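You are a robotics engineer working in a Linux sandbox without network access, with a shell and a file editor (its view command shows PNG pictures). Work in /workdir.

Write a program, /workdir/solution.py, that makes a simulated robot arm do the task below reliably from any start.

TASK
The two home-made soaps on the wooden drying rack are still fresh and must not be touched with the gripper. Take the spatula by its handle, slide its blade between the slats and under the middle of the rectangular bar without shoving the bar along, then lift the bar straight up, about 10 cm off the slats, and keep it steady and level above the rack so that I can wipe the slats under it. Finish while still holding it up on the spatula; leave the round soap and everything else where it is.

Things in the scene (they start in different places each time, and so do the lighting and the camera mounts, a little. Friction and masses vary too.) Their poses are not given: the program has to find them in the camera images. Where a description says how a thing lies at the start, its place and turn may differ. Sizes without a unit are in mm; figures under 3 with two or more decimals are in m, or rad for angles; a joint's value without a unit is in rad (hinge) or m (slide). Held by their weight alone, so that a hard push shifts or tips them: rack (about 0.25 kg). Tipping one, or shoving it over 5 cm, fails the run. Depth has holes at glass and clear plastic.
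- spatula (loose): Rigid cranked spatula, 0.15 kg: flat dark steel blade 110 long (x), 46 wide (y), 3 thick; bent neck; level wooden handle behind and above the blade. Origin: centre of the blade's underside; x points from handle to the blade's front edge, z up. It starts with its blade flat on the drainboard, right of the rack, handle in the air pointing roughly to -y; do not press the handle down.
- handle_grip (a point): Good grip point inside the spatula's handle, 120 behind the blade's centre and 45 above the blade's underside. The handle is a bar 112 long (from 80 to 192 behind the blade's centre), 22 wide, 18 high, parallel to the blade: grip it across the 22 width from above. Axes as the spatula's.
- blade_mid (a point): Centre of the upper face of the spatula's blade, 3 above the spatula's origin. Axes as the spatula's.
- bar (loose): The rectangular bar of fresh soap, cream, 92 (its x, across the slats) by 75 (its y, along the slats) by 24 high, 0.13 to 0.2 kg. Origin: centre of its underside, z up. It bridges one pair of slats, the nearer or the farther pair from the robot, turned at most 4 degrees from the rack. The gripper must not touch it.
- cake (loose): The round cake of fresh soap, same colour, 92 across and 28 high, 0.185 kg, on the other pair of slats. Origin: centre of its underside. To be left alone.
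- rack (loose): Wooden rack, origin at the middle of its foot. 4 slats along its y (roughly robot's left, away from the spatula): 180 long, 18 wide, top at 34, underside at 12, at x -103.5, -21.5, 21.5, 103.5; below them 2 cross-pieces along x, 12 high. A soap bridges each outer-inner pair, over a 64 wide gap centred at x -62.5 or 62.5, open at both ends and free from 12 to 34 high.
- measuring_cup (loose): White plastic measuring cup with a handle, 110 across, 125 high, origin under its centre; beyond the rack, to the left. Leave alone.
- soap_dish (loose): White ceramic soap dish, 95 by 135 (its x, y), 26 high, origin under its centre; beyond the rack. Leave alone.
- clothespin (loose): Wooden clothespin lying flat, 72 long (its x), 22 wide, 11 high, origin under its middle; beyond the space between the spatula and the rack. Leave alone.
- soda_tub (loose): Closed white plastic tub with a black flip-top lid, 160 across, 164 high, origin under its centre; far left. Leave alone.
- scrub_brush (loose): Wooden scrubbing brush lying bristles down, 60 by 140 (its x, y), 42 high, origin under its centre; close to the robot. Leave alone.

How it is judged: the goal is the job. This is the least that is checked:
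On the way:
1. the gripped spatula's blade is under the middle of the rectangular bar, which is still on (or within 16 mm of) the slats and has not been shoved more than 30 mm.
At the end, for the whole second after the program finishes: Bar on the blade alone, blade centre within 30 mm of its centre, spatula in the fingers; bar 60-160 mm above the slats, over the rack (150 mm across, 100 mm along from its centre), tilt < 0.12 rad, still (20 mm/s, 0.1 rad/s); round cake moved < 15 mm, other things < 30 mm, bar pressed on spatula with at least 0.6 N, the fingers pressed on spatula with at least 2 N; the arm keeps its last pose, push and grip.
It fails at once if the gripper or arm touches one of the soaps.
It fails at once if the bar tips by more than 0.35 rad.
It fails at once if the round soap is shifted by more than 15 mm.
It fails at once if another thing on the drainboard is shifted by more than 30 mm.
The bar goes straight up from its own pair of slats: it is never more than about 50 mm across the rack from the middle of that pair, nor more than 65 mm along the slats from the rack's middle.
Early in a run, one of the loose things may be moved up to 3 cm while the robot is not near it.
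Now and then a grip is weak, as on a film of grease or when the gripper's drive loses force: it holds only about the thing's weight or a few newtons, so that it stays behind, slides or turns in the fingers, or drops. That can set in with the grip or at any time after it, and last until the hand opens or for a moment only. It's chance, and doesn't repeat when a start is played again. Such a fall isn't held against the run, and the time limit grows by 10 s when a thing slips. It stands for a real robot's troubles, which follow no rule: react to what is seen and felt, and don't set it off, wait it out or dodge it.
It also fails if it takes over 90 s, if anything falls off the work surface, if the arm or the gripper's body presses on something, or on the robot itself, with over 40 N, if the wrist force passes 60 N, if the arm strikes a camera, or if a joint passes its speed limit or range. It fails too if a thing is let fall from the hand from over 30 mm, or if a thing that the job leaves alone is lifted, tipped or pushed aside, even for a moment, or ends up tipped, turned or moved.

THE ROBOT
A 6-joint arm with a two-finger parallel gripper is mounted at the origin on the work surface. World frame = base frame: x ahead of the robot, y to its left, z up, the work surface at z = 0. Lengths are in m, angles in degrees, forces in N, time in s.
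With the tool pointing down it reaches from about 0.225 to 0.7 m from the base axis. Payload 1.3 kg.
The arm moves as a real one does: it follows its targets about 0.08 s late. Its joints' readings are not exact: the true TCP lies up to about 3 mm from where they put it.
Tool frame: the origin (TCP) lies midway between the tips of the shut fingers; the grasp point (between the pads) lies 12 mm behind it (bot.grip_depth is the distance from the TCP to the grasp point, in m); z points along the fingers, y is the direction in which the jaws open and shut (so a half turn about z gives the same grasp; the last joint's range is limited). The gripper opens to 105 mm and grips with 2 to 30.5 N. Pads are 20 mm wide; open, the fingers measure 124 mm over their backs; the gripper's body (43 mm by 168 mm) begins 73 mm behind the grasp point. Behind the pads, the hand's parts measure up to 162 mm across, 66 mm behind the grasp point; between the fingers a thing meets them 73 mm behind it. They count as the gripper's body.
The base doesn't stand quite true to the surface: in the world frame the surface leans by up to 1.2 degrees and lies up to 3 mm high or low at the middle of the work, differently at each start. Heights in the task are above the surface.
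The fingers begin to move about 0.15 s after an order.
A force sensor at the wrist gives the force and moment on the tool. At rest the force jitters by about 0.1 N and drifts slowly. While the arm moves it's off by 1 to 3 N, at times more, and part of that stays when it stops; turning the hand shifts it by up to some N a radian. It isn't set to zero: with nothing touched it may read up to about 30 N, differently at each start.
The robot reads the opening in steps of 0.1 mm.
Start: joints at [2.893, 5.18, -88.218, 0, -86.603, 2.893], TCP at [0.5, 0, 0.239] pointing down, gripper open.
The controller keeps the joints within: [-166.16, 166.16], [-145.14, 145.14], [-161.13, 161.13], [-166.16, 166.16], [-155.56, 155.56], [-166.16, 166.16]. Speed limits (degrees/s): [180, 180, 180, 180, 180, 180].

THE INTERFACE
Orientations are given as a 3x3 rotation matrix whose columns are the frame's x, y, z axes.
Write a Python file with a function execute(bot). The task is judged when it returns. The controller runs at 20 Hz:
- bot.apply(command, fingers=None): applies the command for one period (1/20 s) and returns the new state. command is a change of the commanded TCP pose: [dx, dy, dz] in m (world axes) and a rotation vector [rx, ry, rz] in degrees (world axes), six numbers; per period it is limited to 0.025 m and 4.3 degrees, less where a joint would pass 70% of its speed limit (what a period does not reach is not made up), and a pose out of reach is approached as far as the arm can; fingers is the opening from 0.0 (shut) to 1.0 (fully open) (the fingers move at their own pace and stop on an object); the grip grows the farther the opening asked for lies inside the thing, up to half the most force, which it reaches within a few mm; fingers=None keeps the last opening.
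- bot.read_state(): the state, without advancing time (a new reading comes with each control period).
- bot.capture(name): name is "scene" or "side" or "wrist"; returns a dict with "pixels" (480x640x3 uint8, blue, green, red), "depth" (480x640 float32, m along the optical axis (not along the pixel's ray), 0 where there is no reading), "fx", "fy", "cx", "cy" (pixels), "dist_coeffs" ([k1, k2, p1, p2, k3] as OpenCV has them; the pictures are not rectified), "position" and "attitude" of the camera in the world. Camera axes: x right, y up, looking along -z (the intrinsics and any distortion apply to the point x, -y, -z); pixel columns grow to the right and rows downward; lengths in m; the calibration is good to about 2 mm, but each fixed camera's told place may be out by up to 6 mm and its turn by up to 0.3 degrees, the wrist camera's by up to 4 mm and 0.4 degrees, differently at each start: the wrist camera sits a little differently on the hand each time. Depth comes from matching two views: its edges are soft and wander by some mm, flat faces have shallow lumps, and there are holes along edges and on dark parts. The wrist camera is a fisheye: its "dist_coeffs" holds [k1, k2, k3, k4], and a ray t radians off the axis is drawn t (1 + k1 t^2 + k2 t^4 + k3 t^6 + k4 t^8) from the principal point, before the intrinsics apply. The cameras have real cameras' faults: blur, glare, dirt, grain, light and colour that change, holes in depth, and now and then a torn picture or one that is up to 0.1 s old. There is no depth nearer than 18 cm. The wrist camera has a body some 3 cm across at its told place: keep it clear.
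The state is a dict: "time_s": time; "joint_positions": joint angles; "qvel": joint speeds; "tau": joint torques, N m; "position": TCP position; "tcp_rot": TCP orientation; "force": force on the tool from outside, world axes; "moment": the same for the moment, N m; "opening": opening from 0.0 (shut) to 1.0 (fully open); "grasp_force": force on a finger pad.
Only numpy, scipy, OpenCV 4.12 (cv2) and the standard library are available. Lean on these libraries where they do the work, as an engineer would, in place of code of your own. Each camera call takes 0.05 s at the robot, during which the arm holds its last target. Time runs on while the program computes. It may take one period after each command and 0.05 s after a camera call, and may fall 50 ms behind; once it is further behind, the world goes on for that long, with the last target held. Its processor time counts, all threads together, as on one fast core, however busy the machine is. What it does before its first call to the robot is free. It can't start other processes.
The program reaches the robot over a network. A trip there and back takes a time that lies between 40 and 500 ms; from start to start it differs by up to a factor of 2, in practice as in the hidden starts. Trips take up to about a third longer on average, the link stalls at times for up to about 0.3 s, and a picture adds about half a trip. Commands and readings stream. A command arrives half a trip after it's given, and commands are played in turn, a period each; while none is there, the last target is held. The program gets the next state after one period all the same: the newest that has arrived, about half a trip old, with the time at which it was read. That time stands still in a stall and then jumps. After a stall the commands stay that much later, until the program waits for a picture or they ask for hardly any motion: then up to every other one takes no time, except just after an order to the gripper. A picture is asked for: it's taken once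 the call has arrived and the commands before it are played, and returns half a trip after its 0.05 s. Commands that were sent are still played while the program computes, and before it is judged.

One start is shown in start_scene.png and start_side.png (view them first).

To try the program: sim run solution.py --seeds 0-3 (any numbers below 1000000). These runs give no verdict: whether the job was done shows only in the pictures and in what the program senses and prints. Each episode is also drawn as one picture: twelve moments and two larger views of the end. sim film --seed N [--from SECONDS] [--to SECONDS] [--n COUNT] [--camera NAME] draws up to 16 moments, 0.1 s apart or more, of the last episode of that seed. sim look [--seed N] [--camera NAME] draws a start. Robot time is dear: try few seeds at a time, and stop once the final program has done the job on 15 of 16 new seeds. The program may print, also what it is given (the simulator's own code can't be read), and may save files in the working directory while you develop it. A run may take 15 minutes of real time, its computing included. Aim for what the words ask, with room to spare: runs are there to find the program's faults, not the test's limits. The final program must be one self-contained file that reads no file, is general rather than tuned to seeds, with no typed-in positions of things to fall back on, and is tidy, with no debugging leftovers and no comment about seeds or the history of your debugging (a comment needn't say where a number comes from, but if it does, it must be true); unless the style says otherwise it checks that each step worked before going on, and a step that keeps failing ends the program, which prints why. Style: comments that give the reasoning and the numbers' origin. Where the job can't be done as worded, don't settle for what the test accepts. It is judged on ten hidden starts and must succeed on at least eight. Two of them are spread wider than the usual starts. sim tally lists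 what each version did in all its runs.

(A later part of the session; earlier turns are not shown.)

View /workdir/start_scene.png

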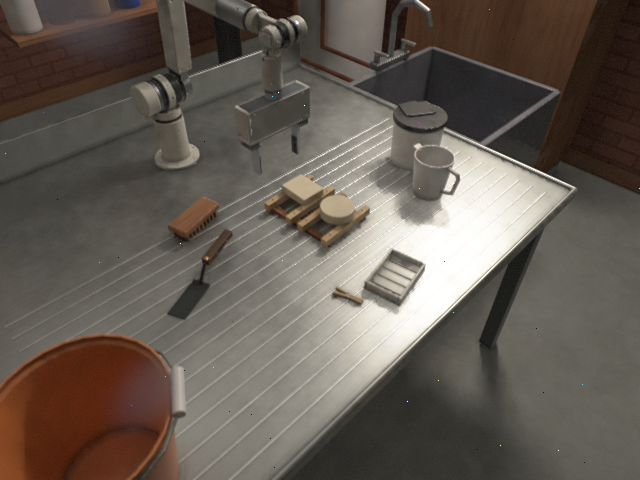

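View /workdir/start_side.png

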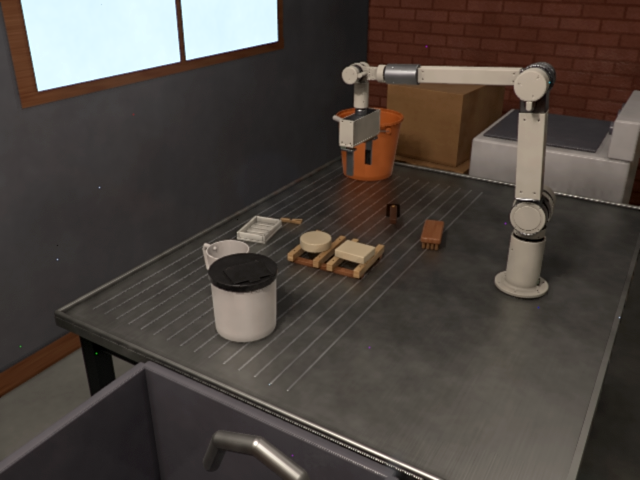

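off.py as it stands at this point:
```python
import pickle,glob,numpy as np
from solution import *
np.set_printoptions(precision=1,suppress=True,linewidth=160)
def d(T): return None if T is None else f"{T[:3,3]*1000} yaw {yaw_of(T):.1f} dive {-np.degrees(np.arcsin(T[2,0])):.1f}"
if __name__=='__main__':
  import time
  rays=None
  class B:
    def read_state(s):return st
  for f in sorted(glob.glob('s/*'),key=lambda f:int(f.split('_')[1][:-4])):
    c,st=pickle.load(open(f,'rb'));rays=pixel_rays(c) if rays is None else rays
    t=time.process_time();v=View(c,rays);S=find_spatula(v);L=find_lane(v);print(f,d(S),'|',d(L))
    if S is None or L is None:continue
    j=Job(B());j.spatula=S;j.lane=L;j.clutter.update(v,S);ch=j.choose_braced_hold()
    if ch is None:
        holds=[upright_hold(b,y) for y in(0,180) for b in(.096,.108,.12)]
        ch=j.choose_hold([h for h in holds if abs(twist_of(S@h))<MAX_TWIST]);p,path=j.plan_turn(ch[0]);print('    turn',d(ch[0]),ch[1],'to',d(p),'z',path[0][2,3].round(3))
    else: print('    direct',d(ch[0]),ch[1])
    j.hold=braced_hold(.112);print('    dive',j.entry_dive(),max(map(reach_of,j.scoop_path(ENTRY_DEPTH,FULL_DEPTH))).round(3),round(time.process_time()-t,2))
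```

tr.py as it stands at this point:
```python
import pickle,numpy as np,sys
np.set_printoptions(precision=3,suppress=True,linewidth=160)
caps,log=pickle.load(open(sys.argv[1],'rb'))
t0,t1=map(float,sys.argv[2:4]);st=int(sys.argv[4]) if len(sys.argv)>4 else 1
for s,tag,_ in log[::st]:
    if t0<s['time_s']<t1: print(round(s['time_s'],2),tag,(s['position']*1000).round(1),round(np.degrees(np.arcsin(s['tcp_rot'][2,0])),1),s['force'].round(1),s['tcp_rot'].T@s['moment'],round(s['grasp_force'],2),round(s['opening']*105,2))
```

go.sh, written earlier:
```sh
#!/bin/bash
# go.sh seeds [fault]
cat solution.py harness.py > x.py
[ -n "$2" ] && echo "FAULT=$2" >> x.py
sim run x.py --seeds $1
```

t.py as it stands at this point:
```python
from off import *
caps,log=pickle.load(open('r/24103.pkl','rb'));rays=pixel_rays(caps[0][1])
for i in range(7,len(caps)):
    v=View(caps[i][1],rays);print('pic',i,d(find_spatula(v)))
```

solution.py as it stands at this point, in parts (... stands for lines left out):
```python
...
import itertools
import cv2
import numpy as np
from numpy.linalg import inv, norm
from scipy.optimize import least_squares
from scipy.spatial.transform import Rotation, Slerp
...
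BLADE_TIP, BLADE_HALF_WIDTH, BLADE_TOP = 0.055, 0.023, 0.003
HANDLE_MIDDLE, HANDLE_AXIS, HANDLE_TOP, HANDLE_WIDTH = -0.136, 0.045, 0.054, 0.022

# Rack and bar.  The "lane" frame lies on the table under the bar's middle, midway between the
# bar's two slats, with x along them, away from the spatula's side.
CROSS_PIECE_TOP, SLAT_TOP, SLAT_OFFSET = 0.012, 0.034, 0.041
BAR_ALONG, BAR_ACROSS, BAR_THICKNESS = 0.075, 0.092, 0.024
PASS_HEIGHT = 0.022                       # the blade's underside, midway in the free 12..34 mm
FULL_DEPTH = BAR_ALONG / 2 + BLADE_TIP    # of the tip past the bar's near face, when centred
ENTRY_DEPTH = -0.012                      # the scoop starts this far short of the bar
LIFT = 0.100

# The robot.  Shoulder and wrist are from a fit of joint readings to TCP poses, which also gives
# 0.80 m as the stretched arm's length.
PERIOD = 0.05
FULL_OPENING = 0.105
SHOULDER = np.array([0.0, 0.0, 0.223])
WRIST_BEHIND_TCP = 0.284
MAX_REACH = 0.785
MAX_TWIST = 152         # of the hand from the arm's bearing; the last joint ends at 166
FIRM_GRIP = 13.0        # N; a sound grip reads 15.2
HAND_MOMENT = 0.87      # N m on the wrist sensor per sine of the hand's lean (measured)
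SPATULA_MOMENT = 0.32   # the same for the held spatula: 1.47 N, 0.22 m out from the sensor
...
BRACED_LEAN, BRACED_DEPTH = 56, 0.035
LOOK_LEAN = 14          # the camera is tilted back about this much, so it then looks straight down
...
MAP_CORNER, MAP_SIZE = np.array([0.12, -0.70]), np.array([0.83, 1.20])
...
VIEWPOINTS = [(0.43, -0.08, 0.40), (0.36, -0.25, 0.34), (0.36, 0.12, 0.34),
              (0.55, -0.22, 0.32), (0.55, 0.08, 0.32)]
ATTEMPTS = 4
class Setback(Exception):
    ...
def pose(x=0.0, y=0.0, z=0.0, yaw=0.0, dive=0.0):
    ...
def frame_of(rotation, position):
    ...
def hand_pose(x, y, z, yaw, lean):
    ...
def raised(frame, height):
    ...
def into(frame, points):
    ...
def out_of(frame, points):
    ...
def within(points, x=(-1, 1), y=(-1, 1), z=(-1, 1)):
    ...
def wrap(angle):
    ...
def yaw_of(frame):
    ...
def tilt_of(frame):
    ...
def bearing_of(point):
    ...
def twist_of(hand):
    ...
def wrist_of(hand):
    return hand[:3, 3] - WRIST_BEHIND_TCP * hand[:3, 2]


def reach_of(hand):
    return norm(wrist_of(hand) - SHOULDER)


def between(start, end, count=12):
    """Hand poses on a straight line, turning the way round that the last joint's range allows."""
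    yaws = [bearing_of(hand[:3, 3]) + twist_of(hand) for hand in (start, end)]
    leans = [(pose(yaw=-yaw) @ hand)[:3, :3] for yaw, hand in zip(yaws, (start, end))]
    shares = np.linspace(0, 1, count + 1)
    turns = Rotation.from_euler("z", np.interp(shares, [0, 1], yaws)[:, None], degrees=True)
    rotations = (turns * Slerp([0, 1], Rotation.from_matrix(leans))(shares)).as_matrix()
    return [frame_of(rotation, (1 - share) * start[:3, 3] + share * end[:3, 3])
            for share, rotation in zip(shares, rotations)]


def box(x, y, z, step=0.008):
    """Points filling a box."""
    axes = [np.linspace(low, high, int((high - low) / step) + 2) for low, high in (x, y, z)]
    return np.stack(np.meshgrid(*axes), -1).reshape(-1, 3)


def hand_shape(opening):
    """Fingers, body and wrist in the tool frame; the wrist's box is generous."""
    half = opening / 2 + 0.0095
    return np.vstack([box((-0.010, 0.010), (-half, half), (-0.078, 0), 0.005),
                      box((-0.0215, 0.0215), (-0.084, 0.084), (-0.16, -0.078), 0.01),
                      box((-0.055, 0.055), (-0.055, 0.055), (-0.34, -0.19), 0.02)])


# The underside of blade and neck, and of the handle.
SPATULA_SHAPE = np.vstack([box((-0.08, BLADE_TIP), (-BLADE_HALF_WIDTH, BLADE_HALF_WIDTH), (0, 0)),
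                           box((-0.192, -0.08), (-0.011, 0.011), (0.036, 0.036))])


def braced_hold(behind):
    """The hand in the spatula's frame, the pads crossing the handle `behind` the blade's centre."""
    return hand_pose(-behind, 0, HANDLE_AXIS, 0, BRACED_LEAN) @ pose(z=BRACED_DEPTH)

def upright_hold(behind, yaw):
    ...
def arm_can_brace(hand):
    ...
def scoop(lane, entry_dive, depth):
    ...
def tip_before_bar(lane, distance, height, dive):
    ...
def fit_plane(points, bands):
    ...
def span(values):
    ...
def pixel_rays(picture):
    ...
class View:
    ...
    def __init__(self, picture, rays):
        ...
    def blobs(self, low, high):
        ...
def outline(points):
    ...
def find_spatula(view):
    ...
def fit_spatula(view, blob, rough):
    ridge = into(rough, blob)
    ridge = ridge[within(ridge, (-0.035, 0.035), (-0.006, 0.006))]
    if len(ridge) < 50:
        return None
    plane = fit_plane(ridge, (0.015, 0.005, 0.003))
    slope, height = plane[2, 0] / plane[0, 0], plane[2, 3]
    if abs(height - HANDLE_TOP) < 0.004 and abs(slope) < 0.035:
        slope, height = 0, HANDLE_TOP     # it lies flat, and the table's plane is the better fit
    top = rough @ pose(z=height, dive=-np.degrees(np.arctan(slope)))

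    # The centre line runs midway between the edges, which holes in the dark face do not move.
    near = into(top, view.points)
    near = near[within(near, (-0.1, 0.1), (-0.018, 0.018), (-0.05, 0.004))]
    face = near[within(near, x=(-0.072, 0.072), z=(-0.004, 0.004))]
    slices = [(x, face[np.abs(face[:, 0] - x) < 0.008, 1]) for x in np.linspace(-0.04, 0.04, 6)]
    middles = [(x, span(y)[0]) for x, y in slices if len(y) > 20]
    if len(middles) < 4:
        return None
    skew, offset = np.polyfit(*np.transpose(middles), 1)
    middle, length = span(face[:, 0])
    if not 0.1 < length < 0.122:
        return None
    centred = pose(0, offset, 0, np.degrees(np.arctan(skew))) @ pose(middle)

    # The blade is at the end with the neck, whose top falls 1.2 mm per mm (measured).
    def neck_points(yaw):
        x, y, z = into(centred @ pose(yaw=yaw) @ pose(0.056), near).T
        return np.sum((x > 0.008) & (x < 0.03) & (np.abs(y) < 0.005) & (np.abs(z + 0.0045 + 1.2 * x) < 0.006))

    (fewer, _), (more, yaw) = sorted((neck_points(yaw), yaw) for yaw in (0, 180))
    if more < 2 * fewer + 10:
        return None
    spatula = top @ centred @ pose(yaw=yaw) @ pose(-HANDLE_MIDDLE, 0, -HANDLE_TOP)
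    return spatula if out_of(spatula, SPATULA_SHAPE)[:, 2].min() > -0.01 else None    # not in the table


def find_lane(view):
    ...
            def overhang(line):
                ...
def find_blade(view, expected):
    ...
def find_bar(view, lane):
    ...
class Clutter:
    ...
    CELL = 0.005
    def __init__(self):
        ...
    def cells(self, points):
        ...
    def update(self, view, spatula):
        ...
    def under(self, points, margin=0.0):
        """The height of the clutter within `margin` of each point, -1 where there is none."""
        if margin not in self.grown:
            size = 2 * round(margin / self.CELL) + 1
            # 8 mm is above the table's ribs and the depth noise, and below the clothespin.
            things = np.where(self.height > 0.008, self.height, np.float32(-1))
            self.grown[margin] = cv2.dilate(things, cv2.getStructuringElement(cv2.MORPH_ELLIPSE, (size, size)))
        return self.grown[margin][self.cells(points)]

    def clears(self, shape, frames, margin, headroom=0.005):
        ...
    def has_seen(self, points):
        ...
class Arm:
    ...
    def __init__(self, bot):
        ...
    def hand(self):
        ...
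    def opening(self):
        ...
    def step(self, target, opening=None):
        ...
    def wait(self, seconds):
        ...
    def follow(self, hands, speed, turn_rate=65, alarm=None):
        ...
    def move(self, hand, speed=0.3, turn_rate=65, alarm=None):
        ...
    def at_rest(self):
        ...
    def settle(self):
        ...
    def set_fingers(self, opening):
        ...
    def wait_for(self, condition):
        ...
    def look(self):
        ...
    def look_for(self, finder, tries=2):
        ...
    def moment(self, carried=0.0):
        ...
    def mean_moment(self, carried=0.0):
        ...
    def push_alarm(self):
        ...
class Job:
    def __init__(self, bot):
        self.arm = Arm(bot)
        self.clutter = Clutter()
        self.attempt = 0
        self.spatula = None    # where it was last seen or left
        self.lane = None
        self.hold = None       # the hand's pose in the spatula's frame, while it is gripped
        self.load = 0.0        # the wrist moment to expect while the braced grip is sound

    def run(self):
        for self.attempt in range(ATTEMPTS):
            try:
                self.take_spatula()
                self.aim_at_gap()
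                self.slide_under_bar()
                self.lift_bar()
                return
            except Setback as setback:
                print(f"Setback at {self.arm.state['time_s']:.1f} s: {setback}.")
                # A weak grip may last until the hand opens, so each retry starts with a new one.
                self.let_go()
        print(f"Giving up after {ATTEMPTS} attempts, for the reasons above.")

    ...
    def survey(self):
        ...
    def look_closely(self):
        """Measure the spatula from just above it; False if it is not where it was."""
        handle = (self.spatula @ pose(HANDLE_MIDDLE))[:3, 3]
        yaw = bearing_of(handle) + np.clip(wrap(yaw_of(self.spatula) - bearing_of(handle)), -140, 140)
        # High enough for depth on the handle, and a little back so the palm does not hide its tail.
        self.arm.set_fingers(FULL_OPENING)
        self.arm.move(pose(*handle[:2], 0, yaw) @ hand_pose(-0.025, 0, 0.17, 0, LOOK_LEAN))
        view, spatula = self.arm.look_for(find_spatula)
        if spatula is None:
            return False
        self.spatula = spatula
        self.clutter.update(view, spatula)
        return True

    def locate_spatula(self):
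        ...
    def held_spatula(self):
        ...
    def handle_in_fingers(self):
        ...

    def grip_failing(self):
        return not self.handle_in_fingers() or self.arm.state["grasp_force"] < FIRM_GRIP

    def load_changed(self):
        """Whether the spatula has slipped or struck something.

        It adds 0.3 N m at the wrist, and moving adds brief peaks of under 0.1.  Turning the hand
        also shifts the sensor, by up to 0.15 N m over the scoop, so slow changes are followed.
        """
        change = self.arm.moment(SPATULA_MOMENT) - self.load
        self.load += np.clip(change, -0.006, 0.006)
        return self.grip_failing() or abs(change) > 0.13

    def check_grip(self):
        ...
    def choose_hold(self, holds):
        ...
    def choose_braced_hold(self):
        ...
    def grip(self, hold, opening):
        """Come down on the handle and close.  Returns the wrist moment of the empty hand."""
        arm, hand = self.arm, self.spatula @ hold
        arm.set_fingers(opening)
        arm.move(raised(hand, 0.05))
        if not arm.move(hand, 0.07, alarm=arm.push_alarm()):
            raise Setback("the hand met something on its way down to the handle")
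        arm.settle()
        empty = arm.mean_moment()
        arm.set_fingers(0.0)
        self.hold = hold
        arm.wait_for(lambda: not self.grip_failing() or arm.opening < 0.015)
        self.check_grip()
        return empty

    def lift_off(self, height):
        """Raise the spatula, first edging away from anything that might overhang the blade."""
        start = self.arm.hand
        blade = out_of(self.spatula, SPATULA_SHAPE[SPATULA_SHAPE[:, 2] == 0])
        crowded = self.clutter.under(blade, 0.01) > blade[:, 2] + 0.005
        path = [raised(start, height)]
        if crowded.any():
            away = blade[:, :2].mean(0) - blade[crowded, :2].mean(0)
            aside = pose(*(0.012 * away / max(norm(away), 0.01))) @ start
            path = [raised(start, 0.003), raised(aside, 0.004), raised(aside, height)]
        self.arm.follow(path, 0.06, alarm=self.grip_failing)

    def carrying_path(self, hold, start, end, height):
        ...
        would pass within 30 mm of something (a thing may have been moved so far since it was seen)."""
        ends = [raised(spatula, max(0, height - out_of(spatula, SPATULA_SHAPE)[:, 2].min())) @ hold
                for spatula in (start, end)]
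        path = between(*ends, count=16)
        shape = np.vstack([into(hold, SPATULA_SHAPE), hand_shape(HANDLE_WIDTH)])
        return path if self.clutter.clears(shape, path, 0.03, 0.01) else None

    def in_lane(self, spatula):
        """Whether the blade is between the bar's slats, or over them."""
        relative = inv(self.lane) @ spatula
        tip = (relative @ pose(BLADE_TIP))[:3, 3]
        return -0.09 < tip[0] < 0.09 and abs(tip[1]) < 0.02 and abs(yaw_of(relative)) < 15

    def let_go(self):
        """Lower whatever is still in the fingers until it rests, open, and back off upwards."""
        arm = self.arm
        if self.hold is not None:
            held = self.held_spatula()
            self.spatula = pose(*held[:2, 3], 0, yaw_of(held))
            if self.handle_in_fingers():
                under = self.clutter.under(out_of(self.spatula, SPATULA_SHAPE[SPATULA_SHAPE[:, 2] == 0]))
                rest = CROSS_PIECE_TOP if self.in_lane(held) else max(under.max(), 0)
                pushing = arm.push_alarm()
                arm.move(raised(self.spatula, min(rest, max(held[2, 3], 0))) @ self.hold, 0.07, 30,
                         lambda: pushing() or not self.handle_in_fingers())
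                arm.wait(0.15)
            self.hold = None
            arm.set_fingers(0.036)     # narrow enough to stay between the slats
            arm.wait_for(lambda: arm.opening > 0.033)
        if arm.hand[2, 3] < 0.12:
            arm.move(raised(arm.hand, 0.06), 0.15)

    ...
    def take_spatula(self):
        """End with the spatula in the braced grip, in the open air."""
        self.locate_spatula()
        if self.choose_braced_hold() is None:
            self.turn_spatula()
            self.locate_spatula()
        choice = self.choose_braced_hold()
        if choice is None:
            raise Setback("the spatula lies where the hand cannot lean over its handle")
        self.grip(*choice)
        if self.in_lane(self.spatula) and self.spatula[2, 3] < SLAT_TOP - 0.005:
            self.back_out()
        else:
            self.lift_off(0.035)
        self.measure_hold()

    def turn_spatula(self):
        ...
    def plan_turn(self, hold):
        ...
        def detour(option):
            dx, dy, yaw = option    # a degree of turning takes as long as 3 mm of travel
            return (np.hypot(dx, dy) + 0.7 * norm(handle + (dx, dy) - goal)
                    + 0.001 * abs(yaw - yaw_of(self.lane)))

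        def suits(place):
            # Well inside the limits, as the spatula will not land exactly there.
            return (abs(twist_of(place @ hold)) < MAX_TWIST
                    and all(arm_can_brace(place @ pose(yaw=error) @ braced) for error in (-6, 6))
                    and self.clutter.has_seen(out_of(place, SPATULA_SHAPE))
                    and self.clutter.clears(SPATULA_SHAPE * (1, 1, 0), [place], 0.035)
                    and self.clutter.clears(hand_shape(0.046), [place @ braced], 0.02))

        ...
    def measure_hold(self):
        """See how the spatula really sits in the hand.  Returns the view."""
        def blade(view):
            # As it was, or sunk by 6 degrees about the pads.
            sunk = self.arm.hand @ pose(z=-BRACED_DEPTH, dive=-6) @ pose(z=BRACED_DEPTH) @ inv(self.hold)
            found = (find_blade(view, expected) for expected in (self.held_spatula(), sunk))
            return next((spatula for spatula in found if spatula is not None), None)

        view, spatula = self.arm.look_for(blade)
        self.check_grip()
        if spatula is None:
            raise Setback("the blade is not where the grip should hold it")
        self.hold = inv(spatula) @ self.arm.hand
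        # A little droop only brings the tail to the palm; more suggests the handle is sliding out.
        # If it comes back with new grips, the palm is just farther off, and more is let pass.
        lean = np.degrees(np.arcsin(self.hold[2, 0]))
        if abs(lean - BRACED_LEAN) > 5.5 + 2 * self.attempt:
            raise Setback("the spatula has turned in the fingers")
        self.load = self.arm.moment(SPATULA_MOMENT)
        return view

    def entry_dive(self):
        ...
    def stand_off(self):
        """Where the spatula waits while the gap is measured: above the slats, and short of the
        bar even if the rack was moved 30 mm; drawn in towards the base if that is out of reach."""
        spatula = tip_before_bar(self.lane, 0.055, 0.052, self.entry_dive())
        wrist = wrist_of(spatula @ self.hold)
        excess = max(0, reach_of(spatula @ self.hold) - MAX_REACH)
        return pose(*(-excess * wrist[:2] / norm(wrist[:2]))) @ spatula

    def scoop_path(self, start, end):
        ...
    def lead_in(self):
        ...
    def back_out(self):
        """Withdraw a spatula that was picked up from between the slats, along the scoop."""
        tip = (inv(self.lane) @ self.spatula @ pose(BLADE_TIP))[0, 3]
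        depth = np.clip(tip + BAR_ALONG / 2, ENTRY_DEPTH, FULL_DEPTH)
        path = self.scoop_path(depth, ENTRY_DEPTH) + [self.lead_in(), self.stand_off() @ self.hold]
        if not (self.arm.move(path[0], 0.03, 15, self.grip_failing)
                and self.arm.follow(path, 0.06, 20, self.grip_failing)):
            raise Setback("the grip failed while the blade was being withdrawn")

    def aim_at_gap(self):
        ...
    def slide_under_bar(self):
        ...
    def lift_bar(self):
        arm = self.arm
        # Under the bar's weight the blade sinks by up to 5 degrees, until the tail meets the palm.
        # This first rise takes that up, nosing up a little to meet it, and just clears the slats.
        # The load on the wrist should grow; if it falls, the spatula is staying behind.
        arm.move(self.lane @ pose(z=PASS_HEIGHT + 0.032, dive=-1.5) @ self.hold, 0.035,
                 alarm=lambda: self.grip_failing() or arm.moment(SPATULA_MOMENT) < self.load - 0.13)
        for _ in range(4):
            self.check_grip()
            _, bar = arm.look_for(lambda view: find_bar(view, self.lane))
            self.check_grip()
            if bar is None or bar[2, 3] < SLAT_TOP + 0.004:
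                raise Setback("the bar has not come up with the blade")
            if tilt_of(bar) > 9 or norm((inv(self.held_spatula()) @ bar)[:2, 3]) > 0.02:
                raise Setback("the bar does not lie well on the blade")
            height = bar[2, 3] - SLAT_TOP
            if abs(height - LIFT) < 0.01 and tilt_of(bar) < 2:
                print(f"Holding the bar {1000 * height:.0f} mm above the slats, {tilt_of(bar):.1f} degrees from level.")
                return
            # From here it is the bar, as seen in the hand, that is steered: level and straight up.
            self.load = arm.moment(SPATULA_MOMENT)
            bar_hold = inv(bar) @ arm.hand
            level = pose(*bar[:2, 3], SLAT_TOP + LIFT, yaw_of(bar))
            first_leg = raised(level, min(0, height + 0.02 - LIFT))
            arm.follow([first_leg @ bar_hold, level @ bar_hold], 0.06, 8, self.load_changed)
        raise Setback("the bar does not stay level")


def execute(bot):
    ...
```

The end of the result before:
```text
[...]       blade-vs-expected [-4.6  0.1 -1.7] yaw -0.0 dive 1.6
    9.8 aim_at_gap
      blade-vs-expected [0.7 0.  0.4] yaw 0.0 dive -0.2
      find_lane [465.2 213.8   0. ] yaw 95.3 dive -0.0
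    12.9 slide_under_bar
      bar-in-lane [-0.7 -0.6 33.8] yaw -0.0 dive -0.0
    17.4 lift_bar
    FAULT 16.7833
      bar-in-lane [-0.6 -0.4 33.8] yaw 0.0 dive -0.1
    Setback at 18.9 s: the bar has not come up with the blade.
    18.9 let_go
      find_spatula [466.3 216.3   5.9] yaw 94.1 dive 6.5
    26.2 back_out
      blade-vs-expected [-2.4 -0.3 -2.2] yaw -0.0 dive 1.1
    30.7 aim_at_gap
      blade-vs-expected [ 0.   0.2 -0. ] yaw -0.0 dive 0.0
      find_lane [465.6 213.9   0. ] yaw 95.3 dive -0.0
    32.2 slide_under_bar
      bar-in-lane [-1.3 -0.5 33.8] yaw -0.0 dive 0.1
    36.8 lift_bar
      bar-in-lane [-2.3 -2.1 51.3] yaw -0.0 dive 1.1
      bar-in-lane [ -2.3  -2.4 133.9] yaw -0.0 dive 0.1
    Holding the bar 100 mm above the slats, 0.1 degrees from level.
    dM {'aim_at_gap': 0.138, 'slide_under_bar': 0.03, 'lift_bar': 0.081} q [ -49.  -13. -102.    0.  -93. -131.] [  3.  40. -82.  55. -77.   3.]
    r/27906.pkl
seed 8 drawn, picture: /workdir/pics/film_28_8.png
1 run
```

```bash
cd /workdir; sed -e 's/^    if not 0.1 < length < 0.122:/    print("   len",round(length,4),round(height,4),round(slope,3))\n&/' -e 's/^    if more < 2 \* fewer + 10:/    print("   neck",more,fewer,yaw)\n&/' solution.py > dbg.py
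cat > t.py <<'E'
from off import *
import dbg
caps,log=pickle.load(open('r/24103.pkl','rb'));rays=pixel_rays(caps[0][1])
for i in (2,7,8,10,12,25):
    v=View(caps[i][1],rays);print('pic',i,d(dbg.find_spatula(v)))
for f in sorted(glob.glob('s/*')):
    print(d(dbg.find_spatula(View(pickle.load(open(f,'rb'))[0],rays))))
E
python3 t.py
```

```text
   len 0.1078 0.054 0
   neck 218 0 0
pic 2 [ 550.3 -184.     0. ] yaw 55.6 dive -0.0
   len 0.1077 0.0451 0.114
   neck 250 137 0
   len 0.1077 0.0458 0.115
   neck 250 138 0
pic 7 None
   len 0.1077 0.0452 0.115
   neck 211 133 0
   len 0.1078 0.0458 0.115
   neck 214 144 0
pic 8 None
   len 0.1085 0.0448 0.118
   neck 47 14 180
   len 0.1084 0.0455 0.113
   neck 51 14 180
pic 10 None
   len 0.1063 0.0452 0.12
   neck 106 60 0
   len 0.1064 0.0458 0.119
   neck 107 60 0
pic 12 None
   len 0.1079 0.045 0.116
   neck 226 128 0
   len 0.1079 0.0457 0.114
   neck 226 140 0
pic 25 None
   len 0.1077 0.054 0
   neck 60 0 180
[ 634.1 -339.3   -0. ] yaw -106.5 dive -0.0
   len 0.1094 0.054 0
   neck 37 0 180
[ 394.6 -401.1    0. ] yaw -99.0 dive -0.0
   len 0.1059 0.054 0
   neck 88 0 0
[ 546.9 -153.3    0. ] yaw 113.4 dive -0.0
   len 0.1064 0.054 0
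   neck 82 0 0
[ 650.2 -153.4    0. ] yaw 74.0 dive -0.0
   len 0.1093 0.054 0
   neck 94 0 0
[ 470.9 -107.3    0. ] yaw 95.1 dive -0.0
   len 0.1071 0.054 0
   neck 71 0 0
[ 422.8 -119.5    0. ] yaw 145.1 dive -0.0
   len 0.1087 0.054 0
   neck 80 0 0
[ 534.1 -183.5    0. ] yaw 55.5 dive -0.0
   len 0.1064 0.054 0
   neck 87 0 0
[ 446.  -138.5    0. ] yaw 111.3 dive -0.0
   len 0.1066 0.054 0
   neck 82 1 0
[552.7 -63.4   0. ] yaw 52.9 dive -0.0
   len 0.107 0.054 0
   neck 47 0 180
[ 599.9 -314.9    0. ] yaw -95.1 dive -0.0
   len 0.1089 0.054 0
   neck 48 0 180
[ 660.  -270.4    0. ] yaw -40.1 dive -0.0
   len 0.1069 0.054 0
   neck 66 5 0
[ 541.6 -157.1    0. ] yaw 121.1 dive -0.0
```

```bash
cd /workdir; python3 - <<'E'
s=open('solution.py').read()
old=s[s.index("    # The blade is at the end with the neck"):s.index("    (fewer, _), (more, yaw)")]
s=s.replace(old,'''    # The blade is at the end with the neck, whose top falls 1.2 mm per mm (measured).  The neck
    # is narrow: whatever else crosses that slope lies beside it too, and cancels.
    def neck_points(yaw):
        x, y, z = into(centred @ pose(yaw=yaw) @ pose(0.056), near).T
        y = np.abs(y[(x > 0.008) & (x < 0.03) & (np.abs(z + 0.0045 + 1.2 * x) < 0.006)])
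        return max(0, np.sum(y < 0.005) - np.sum((y > 0.009) & (y < 0.014)))

''')
s=s.replace("    near = into(top, view.points)\n    near = near[within(near, (-0.1, 0.1)","    near = into(top, view.points[view.points[:, 2] > 0.005])\n    near = near[within(near, (-0.1, 0.1)")
open('solution.py','w').write(s)
E
sed -e 's/^    if more < 2 \* fewer + 10:/    print("   neck",more,fewer,yaw,end="")\n&/' solution.py > dbg.py; python3 t.py
./go.sh 9 "('aim_at_gap',28,23,8,1)"; ./go.sh 5 "('turn_spatula',45,22.0,999,1)"
```

```text
   neck 218 0 0pic 2 [ 550.3 -184.     0. ] yaw 55.6 dive -0.0
   neck 250 0 0pic 7 [464.1 226.1   6.1] yaw 95.0 dive -6.5
   neck 211 0 0pic 8 [464.2 226.2   6.2] yaw 94.7 dive -6.5
   neck 14 0 0pic 10 [464.3 228.7   6.5] yaw 94.8 dive -6.7
   neck 106 0 0pic 12 [460.5 227.8   7. ] yaw 95.1 dive -6.9
   neck 226 0 0pic 25 [464.5 227.8   6.4] yaw 94.5 dive -6.6
   neck 60 0 180[ 634.1 -339.3   -0. ] yaw -106.5 dive -0.0
   neck 36 0 180[ 394.6 -401.1    0. ] yaw -99.0 dive -0.0
   neck 88 0 0[ 546.9 -153.3    0. ] yaw 113.4 dive -0.0
   neck 82 0 0[ 650.2 -153.4    0. ] yaw 74.0 dive -0.0
   neck 94 0 0[ 470.9 -107.3    0. ] yaw 95.1 dive -0.0
   neck 71 0 0[ 422.8 -119.5    0. ] yaw 145.1 dive -0.0
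   neck 80 0 0[ 534.1 -183.5    0. ] yaw 55.5 dive -0.0
   neck 87 0 0[ 446.  -138.5    0. ] yaw 111.3 dive -0.0
   neck 82 1 0[552.7 -63.4   0. ] yaw 52.9 dive -0.0
   neck 47 0 180[ 599.9 -314.9    0. ] yaw -95.1 dive -0.0
   neck 48 0 180[ 660.  -270.4    0. ] yaw -40.1 dive -0.0
   neck 66 5 0[ 541.6 -157.1    0. ] yaw 121.1 dive -0.0
seed 9: ran (40.52 s, 0.39 s of it while the program computed)
  peaks (forces smoothed over 0.04 s; joint_speed as a share of its limit): {'wrist_N': 3.39, 'joint_speed': 0.4}
  printed:
    0.0 survey
      find_spatula [ 676.8 -263.1    0. ] yaw -40.8 dive -0.0
      find_lane [562.4 186.1   0. ] yaw 95.8 dive -0.0
      find_spatula [ 675.1 -266.4    0. ] yaw -40.9 dive -0.0
    4.2 turn_spatula
    10.5 let_go
      find_spatula [ 673.4 -135.6    0. ] yaw 45.3 dive -0.0
      blade-vs-expected [-8.2 -2.2 -9.6] yaw -0.0 dive 5.2
    18.4 aim_at_gap
    FAULT 19.7
      blade-vs-expected None
      blade-vs-expected None
      blade-vs-expected None
      blade-vs-expected None
    Setback at 21.6 s: the handle is not in the fingers.
    21.6 let_go
      find_spatula [604.3  10.1   0. ] yaw 76.8 dive -0.0
      blade-vs-expected [-5.6 -2.  -1.4] yaw 0.0 dive 0.7
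    28.5 aim_at_gap
      blade-vs-expected [-0.5  0.5 -0.1] yaw 0.0 dive -0.3
      find_lane [564.9 186.1   0. ] yaw 95.4 dive -0.0
    30.5 slide_under_bar
      bar-in-lane [-0.6 -0.9 33.7] yaw 0.0 dive 0.1
    34.9 lift_bar
      bar-in-lane [-4.3 -2.6 50.9] yaw 0.0 dive 2.5
      bar-in-lane [ -4.4  -2.8 133.9] yaw 0.0 dive 0.0
    Holding the bar 100 mm above the slats, 0.1 degrees from level.
    dM {'aim_at_gap': 0.257, 'slide_under_bar': 0.024, 'lift_bar': 0.025} q [ -38.  -13.  -94.   -8.  -95. -124.] [  3.  44. -66.  63. -66.  34.]
    r/29136.pkl
seed 9 drawn, picture: /workdir/pics/film_29_9.png
1 run
seed 5: ran (32.61 s, 0.33 s of it while the program computed)
  peaks (forces smoothed over 0.04 s; joint_speed as a share of its limit): {'wrist_N': 3.58, 'joint_speed': 0.39}
  printed:
    0.0 survey
      find_spatula [ 598.6 -315.7    0. ] yaw -95.6 dive -0.0
      find_lane [601.   93.8   0. ] yaw 85.7 dive -0.0
      find_spatula [ 570.3 -307.9    0. ] yaw -94.7 dive -0.0
    5.0 turn_spatula
    FAULT 10.6667
    12.6 let_go
      find_spatula [ 590.4 -155.1    0. ] yaw 84.5 dive -0.0
      blade-vs-expected [-2.3 -0.2  3.5] yaw -0.0 dive 0.2
    20.5 aim_at_gap
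      blade-vs-expected [0.1 0.  0.2] yaw -0.0 dive -0.0
      find_lane [601.1  95.5   0. ] yaw 85.2 dive -0.0
    22.5 slide_under_bar
      bar-in-lane [-0.   2.2 33.9] yaw 0.0 dive 0.1
    27.0 lift_bar
      bar-in-lane [-2.9  1.2 53.6] yaw 0.0 dive 0.6
      bar-in-lane [ -2.9   0.9 134.1] yaw -0.0 dive -0.0
    Holding the bar 100 mm above the slats, 0.1 degrees from level.
    dM {'aim_at_gap': 0.082, 'slide_under_bar': 0.04, 'lift_bar': 0.044} q [ -39.  -14.  -90.  -13. -108. -126.] [  3.  67. -43.  56. -67.  91.]
    r/30379.pkl
seed 5 drawn, picture: /workdir/pics/film_30_5.png
1 run
```

```bash
cd /workdir; python3 - <<'E'
s=open('solution.py').read()
def rep(a,b):
    global s
    assert s.count(a)==1,(s.count(a),a); s=s.replace(a,b)
rep("PASS_HEIGHT = 0.022                       # the blade's underside, midway in the free 12..34 mm",
    "PASS_HEIGHT = 0.0235                      # blade's underside: in the free 12..34 mm, with room to sag")
rep('''def between(start''','''def drawn_in(hand):
    """The same pose, moved towards the base by as much as it is out of reach."""
    wrist = wrist_of(hand)[:2]
    excess = max(0, reach_of(hand) - MAX_REACH)
    return pose(*(-excess * wrist / norm(wrist))) @ hand


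def between(start''')
rep('''        self.arm.move(pose(*handle[:2], 0, yaw) @ hand_pose(-0.025, 0, 0.17, 0, LOOK_LEAN))
''','''        self.arm.move(drawn_in(pose(*handle[:2], 0, yaw) @ hand_pose(-0.025, 0, 0.17, 0, LOOK_LEAN)))
''')
rep('''        bar even if the rack was moved 30 mm; drawn in towards the base if that is out of reach."""
        spatula = tip_before_bar(self.lane, 0.055, 0.052, self.entry_dive())
        wrist = wrist_of(spatula @ self.hold)
        excess = max(0, reach_of(spatula @ self.hold) - MAX_REACH)
        return pose(*(-excess * wrist[:2] / norm(wrist[:2]))) @ spatula
''','''        bar even if the rack was moved 30 mm."""
        spatula = tip_before_bar(self.lane, 0.055, 0.052, self.entry_dive())
        return drawn_in(spatula @ self.hold) @ inv(self.hold)
''')
rep('''        for self.attempt in range(ATTEMPTS):
''','''        while self.setbacks < ATTEMPTS:
''')
rep('''                # A weak grip may last''','''                self.setbacks += 1
                # A weak grip may last''')
rep("        self.attempt = 0\n","        self.setbacks = 0\n")
rep("2 * self.attempt:","2 * self.setbacks:")
rep('''        arm.wait_for(lambda: not self.grip_failing() or arm.opening < 0.015)
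''','''        arm.wait_for(lambda: arm.opening < HANDLE_WIDTH + 0.001)
        closed = arm.state["time_s"]
        arm.wait_for(lambda: arm.state["time_s"] > closed + 0.08)     # a reading from after contact
''')
rep('''        blade = out_of(self.spatula, SPATULA_SHAPE[SPATULA_SHAPE[:, 2] == 0])
''','''        blade = out_of(self.spatula, BLADE_SHAPE)
''')
rep("        if crowded.any():\n","        if crowded.any() and not self.in_lane(self.spatula):\n")
rep("out_of(self.spatula, SPATULA_SHAPE[SPATULA_SHAPE[:, 2] == 0]))","out_of(self.spatula, BLADE_SHAPE))")
rep('''# The underside of blade and neck, and of the handle.
SPATULA_SHAPE = np.vstack([box((-0.08, BLADE_TIP), (-BLADE_HALF_WIDTH, BLADE_HALF_WIDTH), (0, 0)),
                           box((-0.192, -0.08), (-0.011, 0.011), (0.036, 0.036))])''','''# The spatula's underside; the neck is counted as more blade.
BLADE_SHAPE = box((-0.08, BLADE_TIP), (-BLADE_HALF_WIDTH, BLADE_HALF_WIDTH), (0, 0))
SPATULA_SHAPE = np.vstack([BLADE_SHAPE, box((-0.192, -0.08), (-0.011, 0.011), (0.036, 0.036))])''')
rep('''    axes = [np.linspace(low, high, int((high - low) / step) + 2) for low, high in (x, y, z)]''',
    '''    axes = [np.linspace(low, high, int(np.ceil((high - low) / step)) + 1) for low, high in (x, y, z)]''')
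rep('''    def in_lane(self, spatula):''','''    def tip_depth(self, spatula):
        """How far the blade's tip is past the bar's near face."""
        return (inv(self.lane) @ spatula @ pose(BLADE_TIP))[0, 3] + BAR_ALONG / 2

    def in_lane(self, spatula):''')
rep('''        if self.in_lane(self.spatula) and self.spatula[2, 3] < SLAT_TOP - 0.005:
''','''        # After a slip the blade may lie under the bar, and then it must not go straight up.
        if (self.in_lane(self.spatula) and self.tip_depth(self.spatula) > ENTRY_DEPTH
                and self.spatula[2, 3] < SLAT_TOP - 0.005):
''')
rep('''        tip = (inv(self.lane) @ self.spatula @ pose(BLADE_TIP))[0, 3]
        depth = np.clip(tip + BAR_ALONG / 2, ENTRY_DEPTH, FULL_DEPTH)
''','''        depth = min(self.tip_depth(self.spatula), FULL_DEPTH)
''')
rep('''            dx, dy, yaw = option    # a degree of turning takes as long as 3 mm of travel
''','''            # A short way now counts most, then being near the rack, then pointing along it.
            dx, dy, yaw = option
''')
rep('''            # Well inside the limits, as the spatula will not land exactly there.
            return (abs(twist_of(place @ hold)) < MAX_TWIST
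''','''            # With margins, as the spatula will not land exactly there.
            return (abs(twist_of(place @ hold)) < MAX_TWIST and reach_of(place @ hold) < MAX_REACH - 0.03
''')
rep('''        It adds 0.3 N m at the wrist, and moving adds brief peaks of under 0.1.  Turning the hand
        also shifts the sensor, by up to 0.15 N m over the scoop, so slow changes are followed.
''','''        It adds 0.3 N m at the wrist, while moving adds only brief peaks.  Turning the hand shifts
        the sensor too, by some 0.1 N m over the scoop, so slow changes are followed.
''')
rep('''                print(f"Holding the bar {1000 * height:.0f} mm above the slats, {tilt_of(bar):.1f} degrees from level.")''',
'''                print(f"Holding the bar {1000 * height:.0f} mm above the slats, "
                      f"{tilt_of(bar):.1f} degrees from level.")''')
rep('''            self.grown[margin] = cv2.dilate(things, cv2.getStructuringElement(cv2.MORPH_ELLIPSE, (size, size)))''',
'''            disc = cv2.getStructuringElement(cv2.MORPH_ELLIPSE, (size, size))
            self.grown[margin] = cv2.dilate(things, disc)''')
open('solution.py','w').write(s)
E
awk 'length>110' solution.py; OMP_NUM_THREADS=1 python3 off.py | grep -c dive
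cat solution.py harness.py > x.py; echo "Job.entry_dive=lambda self:34" >> x.py; sim run x.py --seeds 12; ./go.sh 10 "('lift_bar',32,21.95,999,0)"
```

```text
36
seed 12: ran (31.76 s, 0.19 s of it while the program computed)
  peaks (forces smoothed over 0.04 s; joint_speed as a share of its limit): {'wrist_N': 3.43, 'joint_speed': 0.6}
  printed:
    0.0 survey
      find_spatula [ 548.4 -152.1    0. ] yaw 112.6 dive -0.0
      find_lane [678.2 159.8   0. ] yaw 83.0 dive -0.0
      find_spatula [ 536.3 -147.     0. ] yaw 112.2 dive -0.0
    5.2 turn_spatula
    10.7 let_go
      find_spatula [ 579.2 -139.7    0. ] yaw 86.1 dive -0.0
      blade-vs-expected [-5.4 -0.9  1. ] yaw 0.0 dive 0.2
    18.8 aim_at_gap
      blade-vs-expected [-0.   0.5 -0.3] yaw 0.0 dive -0.2
      find_lane [677.5 154.8   0. ] yaw 83.5 dive -0.0
    21.4 slide_under_bar
      bar-in-lane [-0.2 -2.9 33.8] yaw 0.0 dive 0.1
    25.9 lift_bar
      bar-in-lane [-3.  -2.3 51.1] yaw 0.0 dive 3.5
      bar-in-lane [ -3.3  -2.7 134.1] yaw -0.0 dive -0.0
    Holding the bar 100 mm above the slats, 0.2 degrees from level.
    dM {'aim_at_gap': 0.175, 'slide_under_bar': 0.054, 'lift_bar': 0.082} q [ -38.  -15.  -90.   -0. -106. -139.] [  3.  61. -34.  60. -67.   3.]
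    r/31431.pkl
seed 12 drawn, picture: /workdir/pics/film_31_12.png
1 run
seed 10: ran (52.97 s, 0.37 s of it while the program computed)
  peaks (forces smoothed over 0.04 s; joint_speed as a share of its limit): {'wrist_N': 4.99, 'joint_speed': 0.66}
  printed:
    0.0 survey
      find_spatula [ 541.9 -157.8    0. ] yaw 121.0 dive -0.0
      find_lane [536.7  79.    0. ] yaw 83.0 dive -0.0
      find_spatula [ 547.5 -187.2    0. ] yaw 121.4 dive -0.0
    5.4 turn_spatula
    11.3 let_go
      find_spatula [ 637.8 -181.6   -0. ] yaw 64.1 dive -0.0
      blade-vs-expected [-1.   1.8  0.4] yaw -0.0 dive 0.3
    19.6 aim_at_gap
      blade-vs-expected [-0.1 -0.   0.2] yaw 0.0 dive -0.2
      find_lane [536.6  72.5   0. ] yaw 82.6 dive -0.0
    21.9 slide_under_bar
      bar-in-lane [ 0.1 -0.3 34. ] yaw -0.0 dive 0.2
    26.3 lift_bar
      bar-in-lane [-1.8 -1.8 57. ] yaw 0.0 dive -0.6
    FAULT 28.35
    Setback at 28.9 s: the grip is weak (3.6 N).
    28.9 let_go
      find_spatula [534.   69.1   0. ] yaw 83.4 dive -0.0
    36.7 back_out
      blade-vs-expected [-1.6  1.4  1. ] yaw 0.0 dive 0.2
    41.3 aim_at_gap
      blade-vs-expected [-0.   0.2 -0.1] yaw -0.0 dive -0.1
      find_lane [534.3  67.2   0. ] yaw 83.5 dive -0.0
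    42.7 slide_under_bar
      bar-in-lane [-0.3 -3.1 33.9] yaw 0.0 dive 0.1
    47.1 lift_bar
      bar-in-lane [-2.3 -4.8 57.7] yaw 0.0 dive -1.0
      bar-in-lane [ -2.   -4.8 134. ] yaw -0.0 dive 0.1
    Holding the bar 100 mm above the slats, 0.1 degrees from level.
    dM {'aim_at_gap': 0.089, 'slide_under_bar': 0.044, 'lift_bar': 0.187} q [ -42.  -12.  -90.    0. -109. -144.] [  3.  61. -22.  54. -72.   3.]
    r/32462.pkl
seed 10 drawn, picture: /workdir/pics/film_32_10.png
1 run
```

```bash
cd /workdir; sim film --seed 10 --from 28 --to 40 --n 16 --camera wrist; python3 tr.py r/32462.pkl 28.2 32 3; sim tally | tail -7
```

```text
picture: /workdir/pics/part_2_10.png
28.32 lift_bar [528.7 -10.8  76.5] 58.3 [ 3.4 10.8  2.7] [ 0.207 -1.216 -0.348] 15.22 21.45
28.48 lift_bar [528.9 -10.9  76.6] 58.3 [ 3.3 11.3  2.4] [ 0.223 -1.212 -0.348] 15.22 21.45
28.63 lift_bar [528.9 -10.9  76.6] 58.3 [ 3.3 11.2  2.5] [ 0.211 -1.206 -0.343] 15.22 21.45
28.78 lift_bar [528.9 -10.9  78.7] 58.3 [ 3.2 11.1  2.2] [ 0.202 -1.214 -0.344] 15.22 21.45
28.93 lift_bar [529.1 -11.5  85.7] 58.1 [ 3.3 11.3  2.6] [ 0.214 -1.194 -0.34 ] 3.59 22.03
29.08 let_go [529.1 -12.1  94.6] 57.8 [ 3.7 11.   2.1] [ 0.216 -1.159 -0.341] 3.96 22.03
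29.15 let_go [529.3 -11.9  98.8] 57.8 [ 3.6 11.4  2.3] [ 0.197 -1.182 -0.338] 3.95 22.03
29.39 let_go [529.7 -11.5 106.7] 57.7 [ 3.  11.1  2.1] [ 0.241 -1.218 -0.338] 3.9 22.03
29.53 let_go [529.8 -11.3 106.7] 57.7 [ 3.1 11.2  2.5] [ 0.269 -1.132 -0.347] 3.82 22.03
29.68 let_go [531.1 -11.8 100.4] 57.5 [ 2.8 11.3  2.1] [ 0.205 -1.164 -0.347] 3.87 22.03
29.84 let_go [530.2 -11.2  86.9] 57.4 [ 2.8 11.3  3.9] [ 0.185 -0.945 -0.362] 3.74 22.03
29.98 let_go [529.6 -10.7  76.4] 57.3 [ 2.8 10.6  4.4] [ 0.185 -0.972 -0.362] 3.72 22.03
30.11 let_go [529.3 -10.4  67.7] 57.3 [ 3.  11.4  4.6] [ 0.195 -0.791 -0.358] 3.5 22.03
30.27 let_go [529.1 -10.4  56.3] 57.1 [3.8 9.7 5.7] [ 0.157 -0.662 -0.363] 0.72 22.03
30.43 let_go [529.  -10.4  45.5] 57.0 [2.9 9.2 6. ] [ 0.207 -0.535 -0.394] 3.34 22.03
30.58 let_go [528.6 -10.   37.8] 56.9 [4.1 8.7 9.5] [ 0.131 -0.126 -0.393] 2.67 22.03
30.73 let_go [528.7 -10.   36.3] 56.9 [ 2.7  9.  10.3] [ 0.218 -0.072 -0.376] 2.63 22.03
30.88 let_go [528.7  -9.9  35.6] 56.8 [ 3.3 10.3  5.7] [ 0.196 -0.551 -0.362] 0.0 23.65
31.03 let_go [527.5  -8.7  34. ] 56.9 [ 3.4 11.1  6.1] [ 0.191 -0.512 -0.364] 0.0 35.48
31.18 let_go [527.5  -8.7  34. ] 56.9 [ 3.4 11.1  6.2] [ 0.194 -0.501 -0.363] 0.0 35.94
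31.29 let_go [527.5  -8.6  34. ] 56.9 [ 3.3 11.2  6.2] [ 0.204 -0.507 -0.354] 0.0 36.06
31.48 let_go [527.   -8.5  34.5] 56.9 [ 2.8 11.3  5.8] [ 0.196 -0.531 -0.34 ] 0.0 36.06
31.62 let_go [527.2  -8.6  49.4] 56.9 [ 4.2 10.3  6.1] [ 0.196 -0.497 -0.348] 0.0 36.06
31.73  [527.9  -8.9  64.2] 56.9 [ 4.1 12.2  5.8] [ 0.193 -0.497 -0.351] 0.0 36.06
31.89  [527.7  -9.   84.9] 56.9 [ 3.6 10.9  5.8] [ 0.205 -0.467 -0.351] 0.0 36.06
version 12, x.py: 1 runs, on seeds 2; peak wrist force 4 N, highest fall 7 mm, largest shift of a thing to be left alone 0 mm
version 13, x.py: 1 runs, on seeds 8; peak wrist force 4 N, highest fall 0 mm, largest shift of a thing to be left alone 0 mm
version 14, x.py: 1 runs, on seeds 9; peak wrist force 3 N, highest fall 32 mm, largest shift of a thing to be left alone 0 mm
version 15, x.py: 1 runs, on seeds 5; peak wrist force 4 N, highest fall 0 mm, largest shift of a thing to be left alone 0 mm
version 16, x.py: 1 runs, on seeds 12; peak wrist force 3 N, highest fall 0 mm, largest shift of a thing to be left alone 0 mm
version 17, x.py: 1 runs, on seeds 10; peak wrist force 5 N, highest fall 1 mm, largest shift of a thing to be left alone 5 mm
The program as it stands hasn't run.
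```

View /workdir/pics/part_2_10.png

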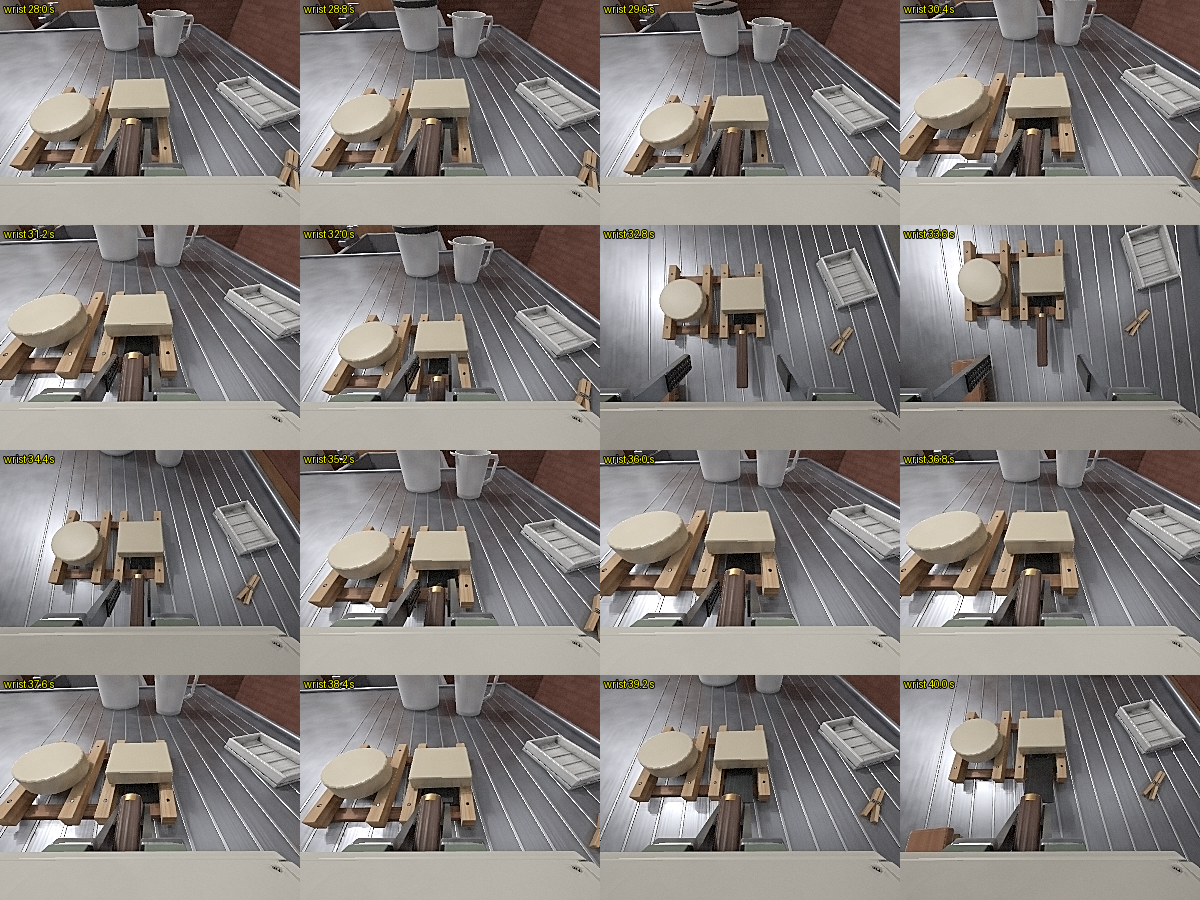

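```bash
cd /workdir; python3 - <<'E'
s=open('solution.py').read()
def rep(a,b):
    global s
    assert s.count(a)==1,(s.count(a),a); s=s.replace(a,b)
rep('''                rest = CROSS_PIECE_TOP if self.in_lane(held) else max(under.max(), 0)
''','''                # Short of the cross-pieces: pressed onto one, the sloping neck would wedge the rack along.
                rest = CROSS_PIECE_TOP + 0.007 if self.in_lane(held) else max(under.max(), 0)
''')
rep('"""Lower whatever is still in the fingers until it rests, open, and back off upwards."""','"""Set down whatever is still in the fingers, open, and back off upwards."""')
open('solution.py','w').write(s)
E
sim run solution.py --seeds 100-107 | grep -v printed: ; sim tally | tail -2
```

```text
seed 100: ran (36.62 s, 0.23 s of it while the program computed)
  peaks (forces smoothed over 0.04 s; joint_speed as a share of its limit): {'wrist_N': 3.3, 'joint_speed': 0.43}
    Holding the bar 100 mm above the slats, 0.1 degrees from level.
seed 101: ran (58.04 s, 0.23 s of it while the program computed)
  peaks (forces smoothed over 0.04 s; joint_speed as a share of its limit): {'wrist_N': 3.1, 'joint_speed': 0.5}
    Setback at 23.1 s: the spatula has turned in the fingers.
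    Setback at 35.9 s: the blade is not where the grip should hold it.
    Holding the bar 100 mm above the slats, 0.1 degrees from level.
seed 102: ran (31.92 s, 0.27 s of it while the program computed)
  peaks (forces smoothed over 0.04 s; joint_speed as a share of its limit): {'wrist_N': 3.13, 'joint_speed': 0.51}
    Holding the bar 100 mm above the slats, 0.1 degrees from level.
seed 103: ran (24.22 s, 0.15 s of it while the program computed)
  peaks (forces smoothed over 0.04 s; joint_speed as a share of its limit): {'wrist_N': 3.74, 'joint_speed': 0.55}
    Holding the bar 100 mm above the slats, 0.1 degrees from level.
seed 104: ran (21.23 s, 0.19 s of it while the program computed)
  peaks (forces smoothed over 0.04 s; joint_speed as a share of its limit): {'wrist_N': 3.71, 'joint_speed': 0.49}
    Holding the bar 100 mm above the slats, 0.0 degrees from level.
seed 105: ran (39.62 s, 0.27 s of it while the program computed)
  peaks (forces smoothed over 0.04 s; joint_speed as a share of its limit): {'wrist_N': 5.15, 'joint_speed': 0.5}
    Holding the bar 100 mm above the slats, 0.1 degrees from level.
seed 106: ran (28.67 s, 0.28 s of it while the program computed)
  peaks (forces smoothed over 0.04 s; joint_speed as a share of its limit): {'wrist_N': 3.52, 'joint_speed': 0.58}
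    Setback at 8.6 s: the grip is weak (7.4 N).
    Holding the bar 100 mm above the slats, 0.1 degrees from level.
seed 107: ran (22.49 s, 0.26 s of it while the program computed)
  peaks (forces smoothed over 0.04 s; joint_speed as a share of its limit): {'wrist_N': 3.2, 'joint_speed': 0.5}
    Holding the bar 100 mm above the slats, 0.1 degrees from level.
seed 100 drawn, picture: /workdir/pics/film_40_100.png
seed 101 drawn, picture: /workdir/pics/film_40_101.png
seed 102 drawn, picture: /workdir/pics/film_40_102.png
seed 103 drawn, picture: /workdir/pics/film_40_103.png
seed 104 drawn, picture: /workdir/pics/film_40_104.png
seed 105 drawn, picture: /workdir/pics/film_40_105.png
seed 106 drawn, picture: /workdir/pics/film_40_106.png
seed 107 drawn, picture: /workdir/pics/film_40_107.png
8 run
version 17, x.py: 1 runs, on seeds 10; peak wrist force 5 N, highest fall 1 mm, largest shift of a thing to be left alone 5 mm
version 18, solution.py as it stands: 8 runs, on seeds 100-107; peak wrist force 5 N, highest fall 0 mm, largest shift of a thing to be left alone 0 mm
```

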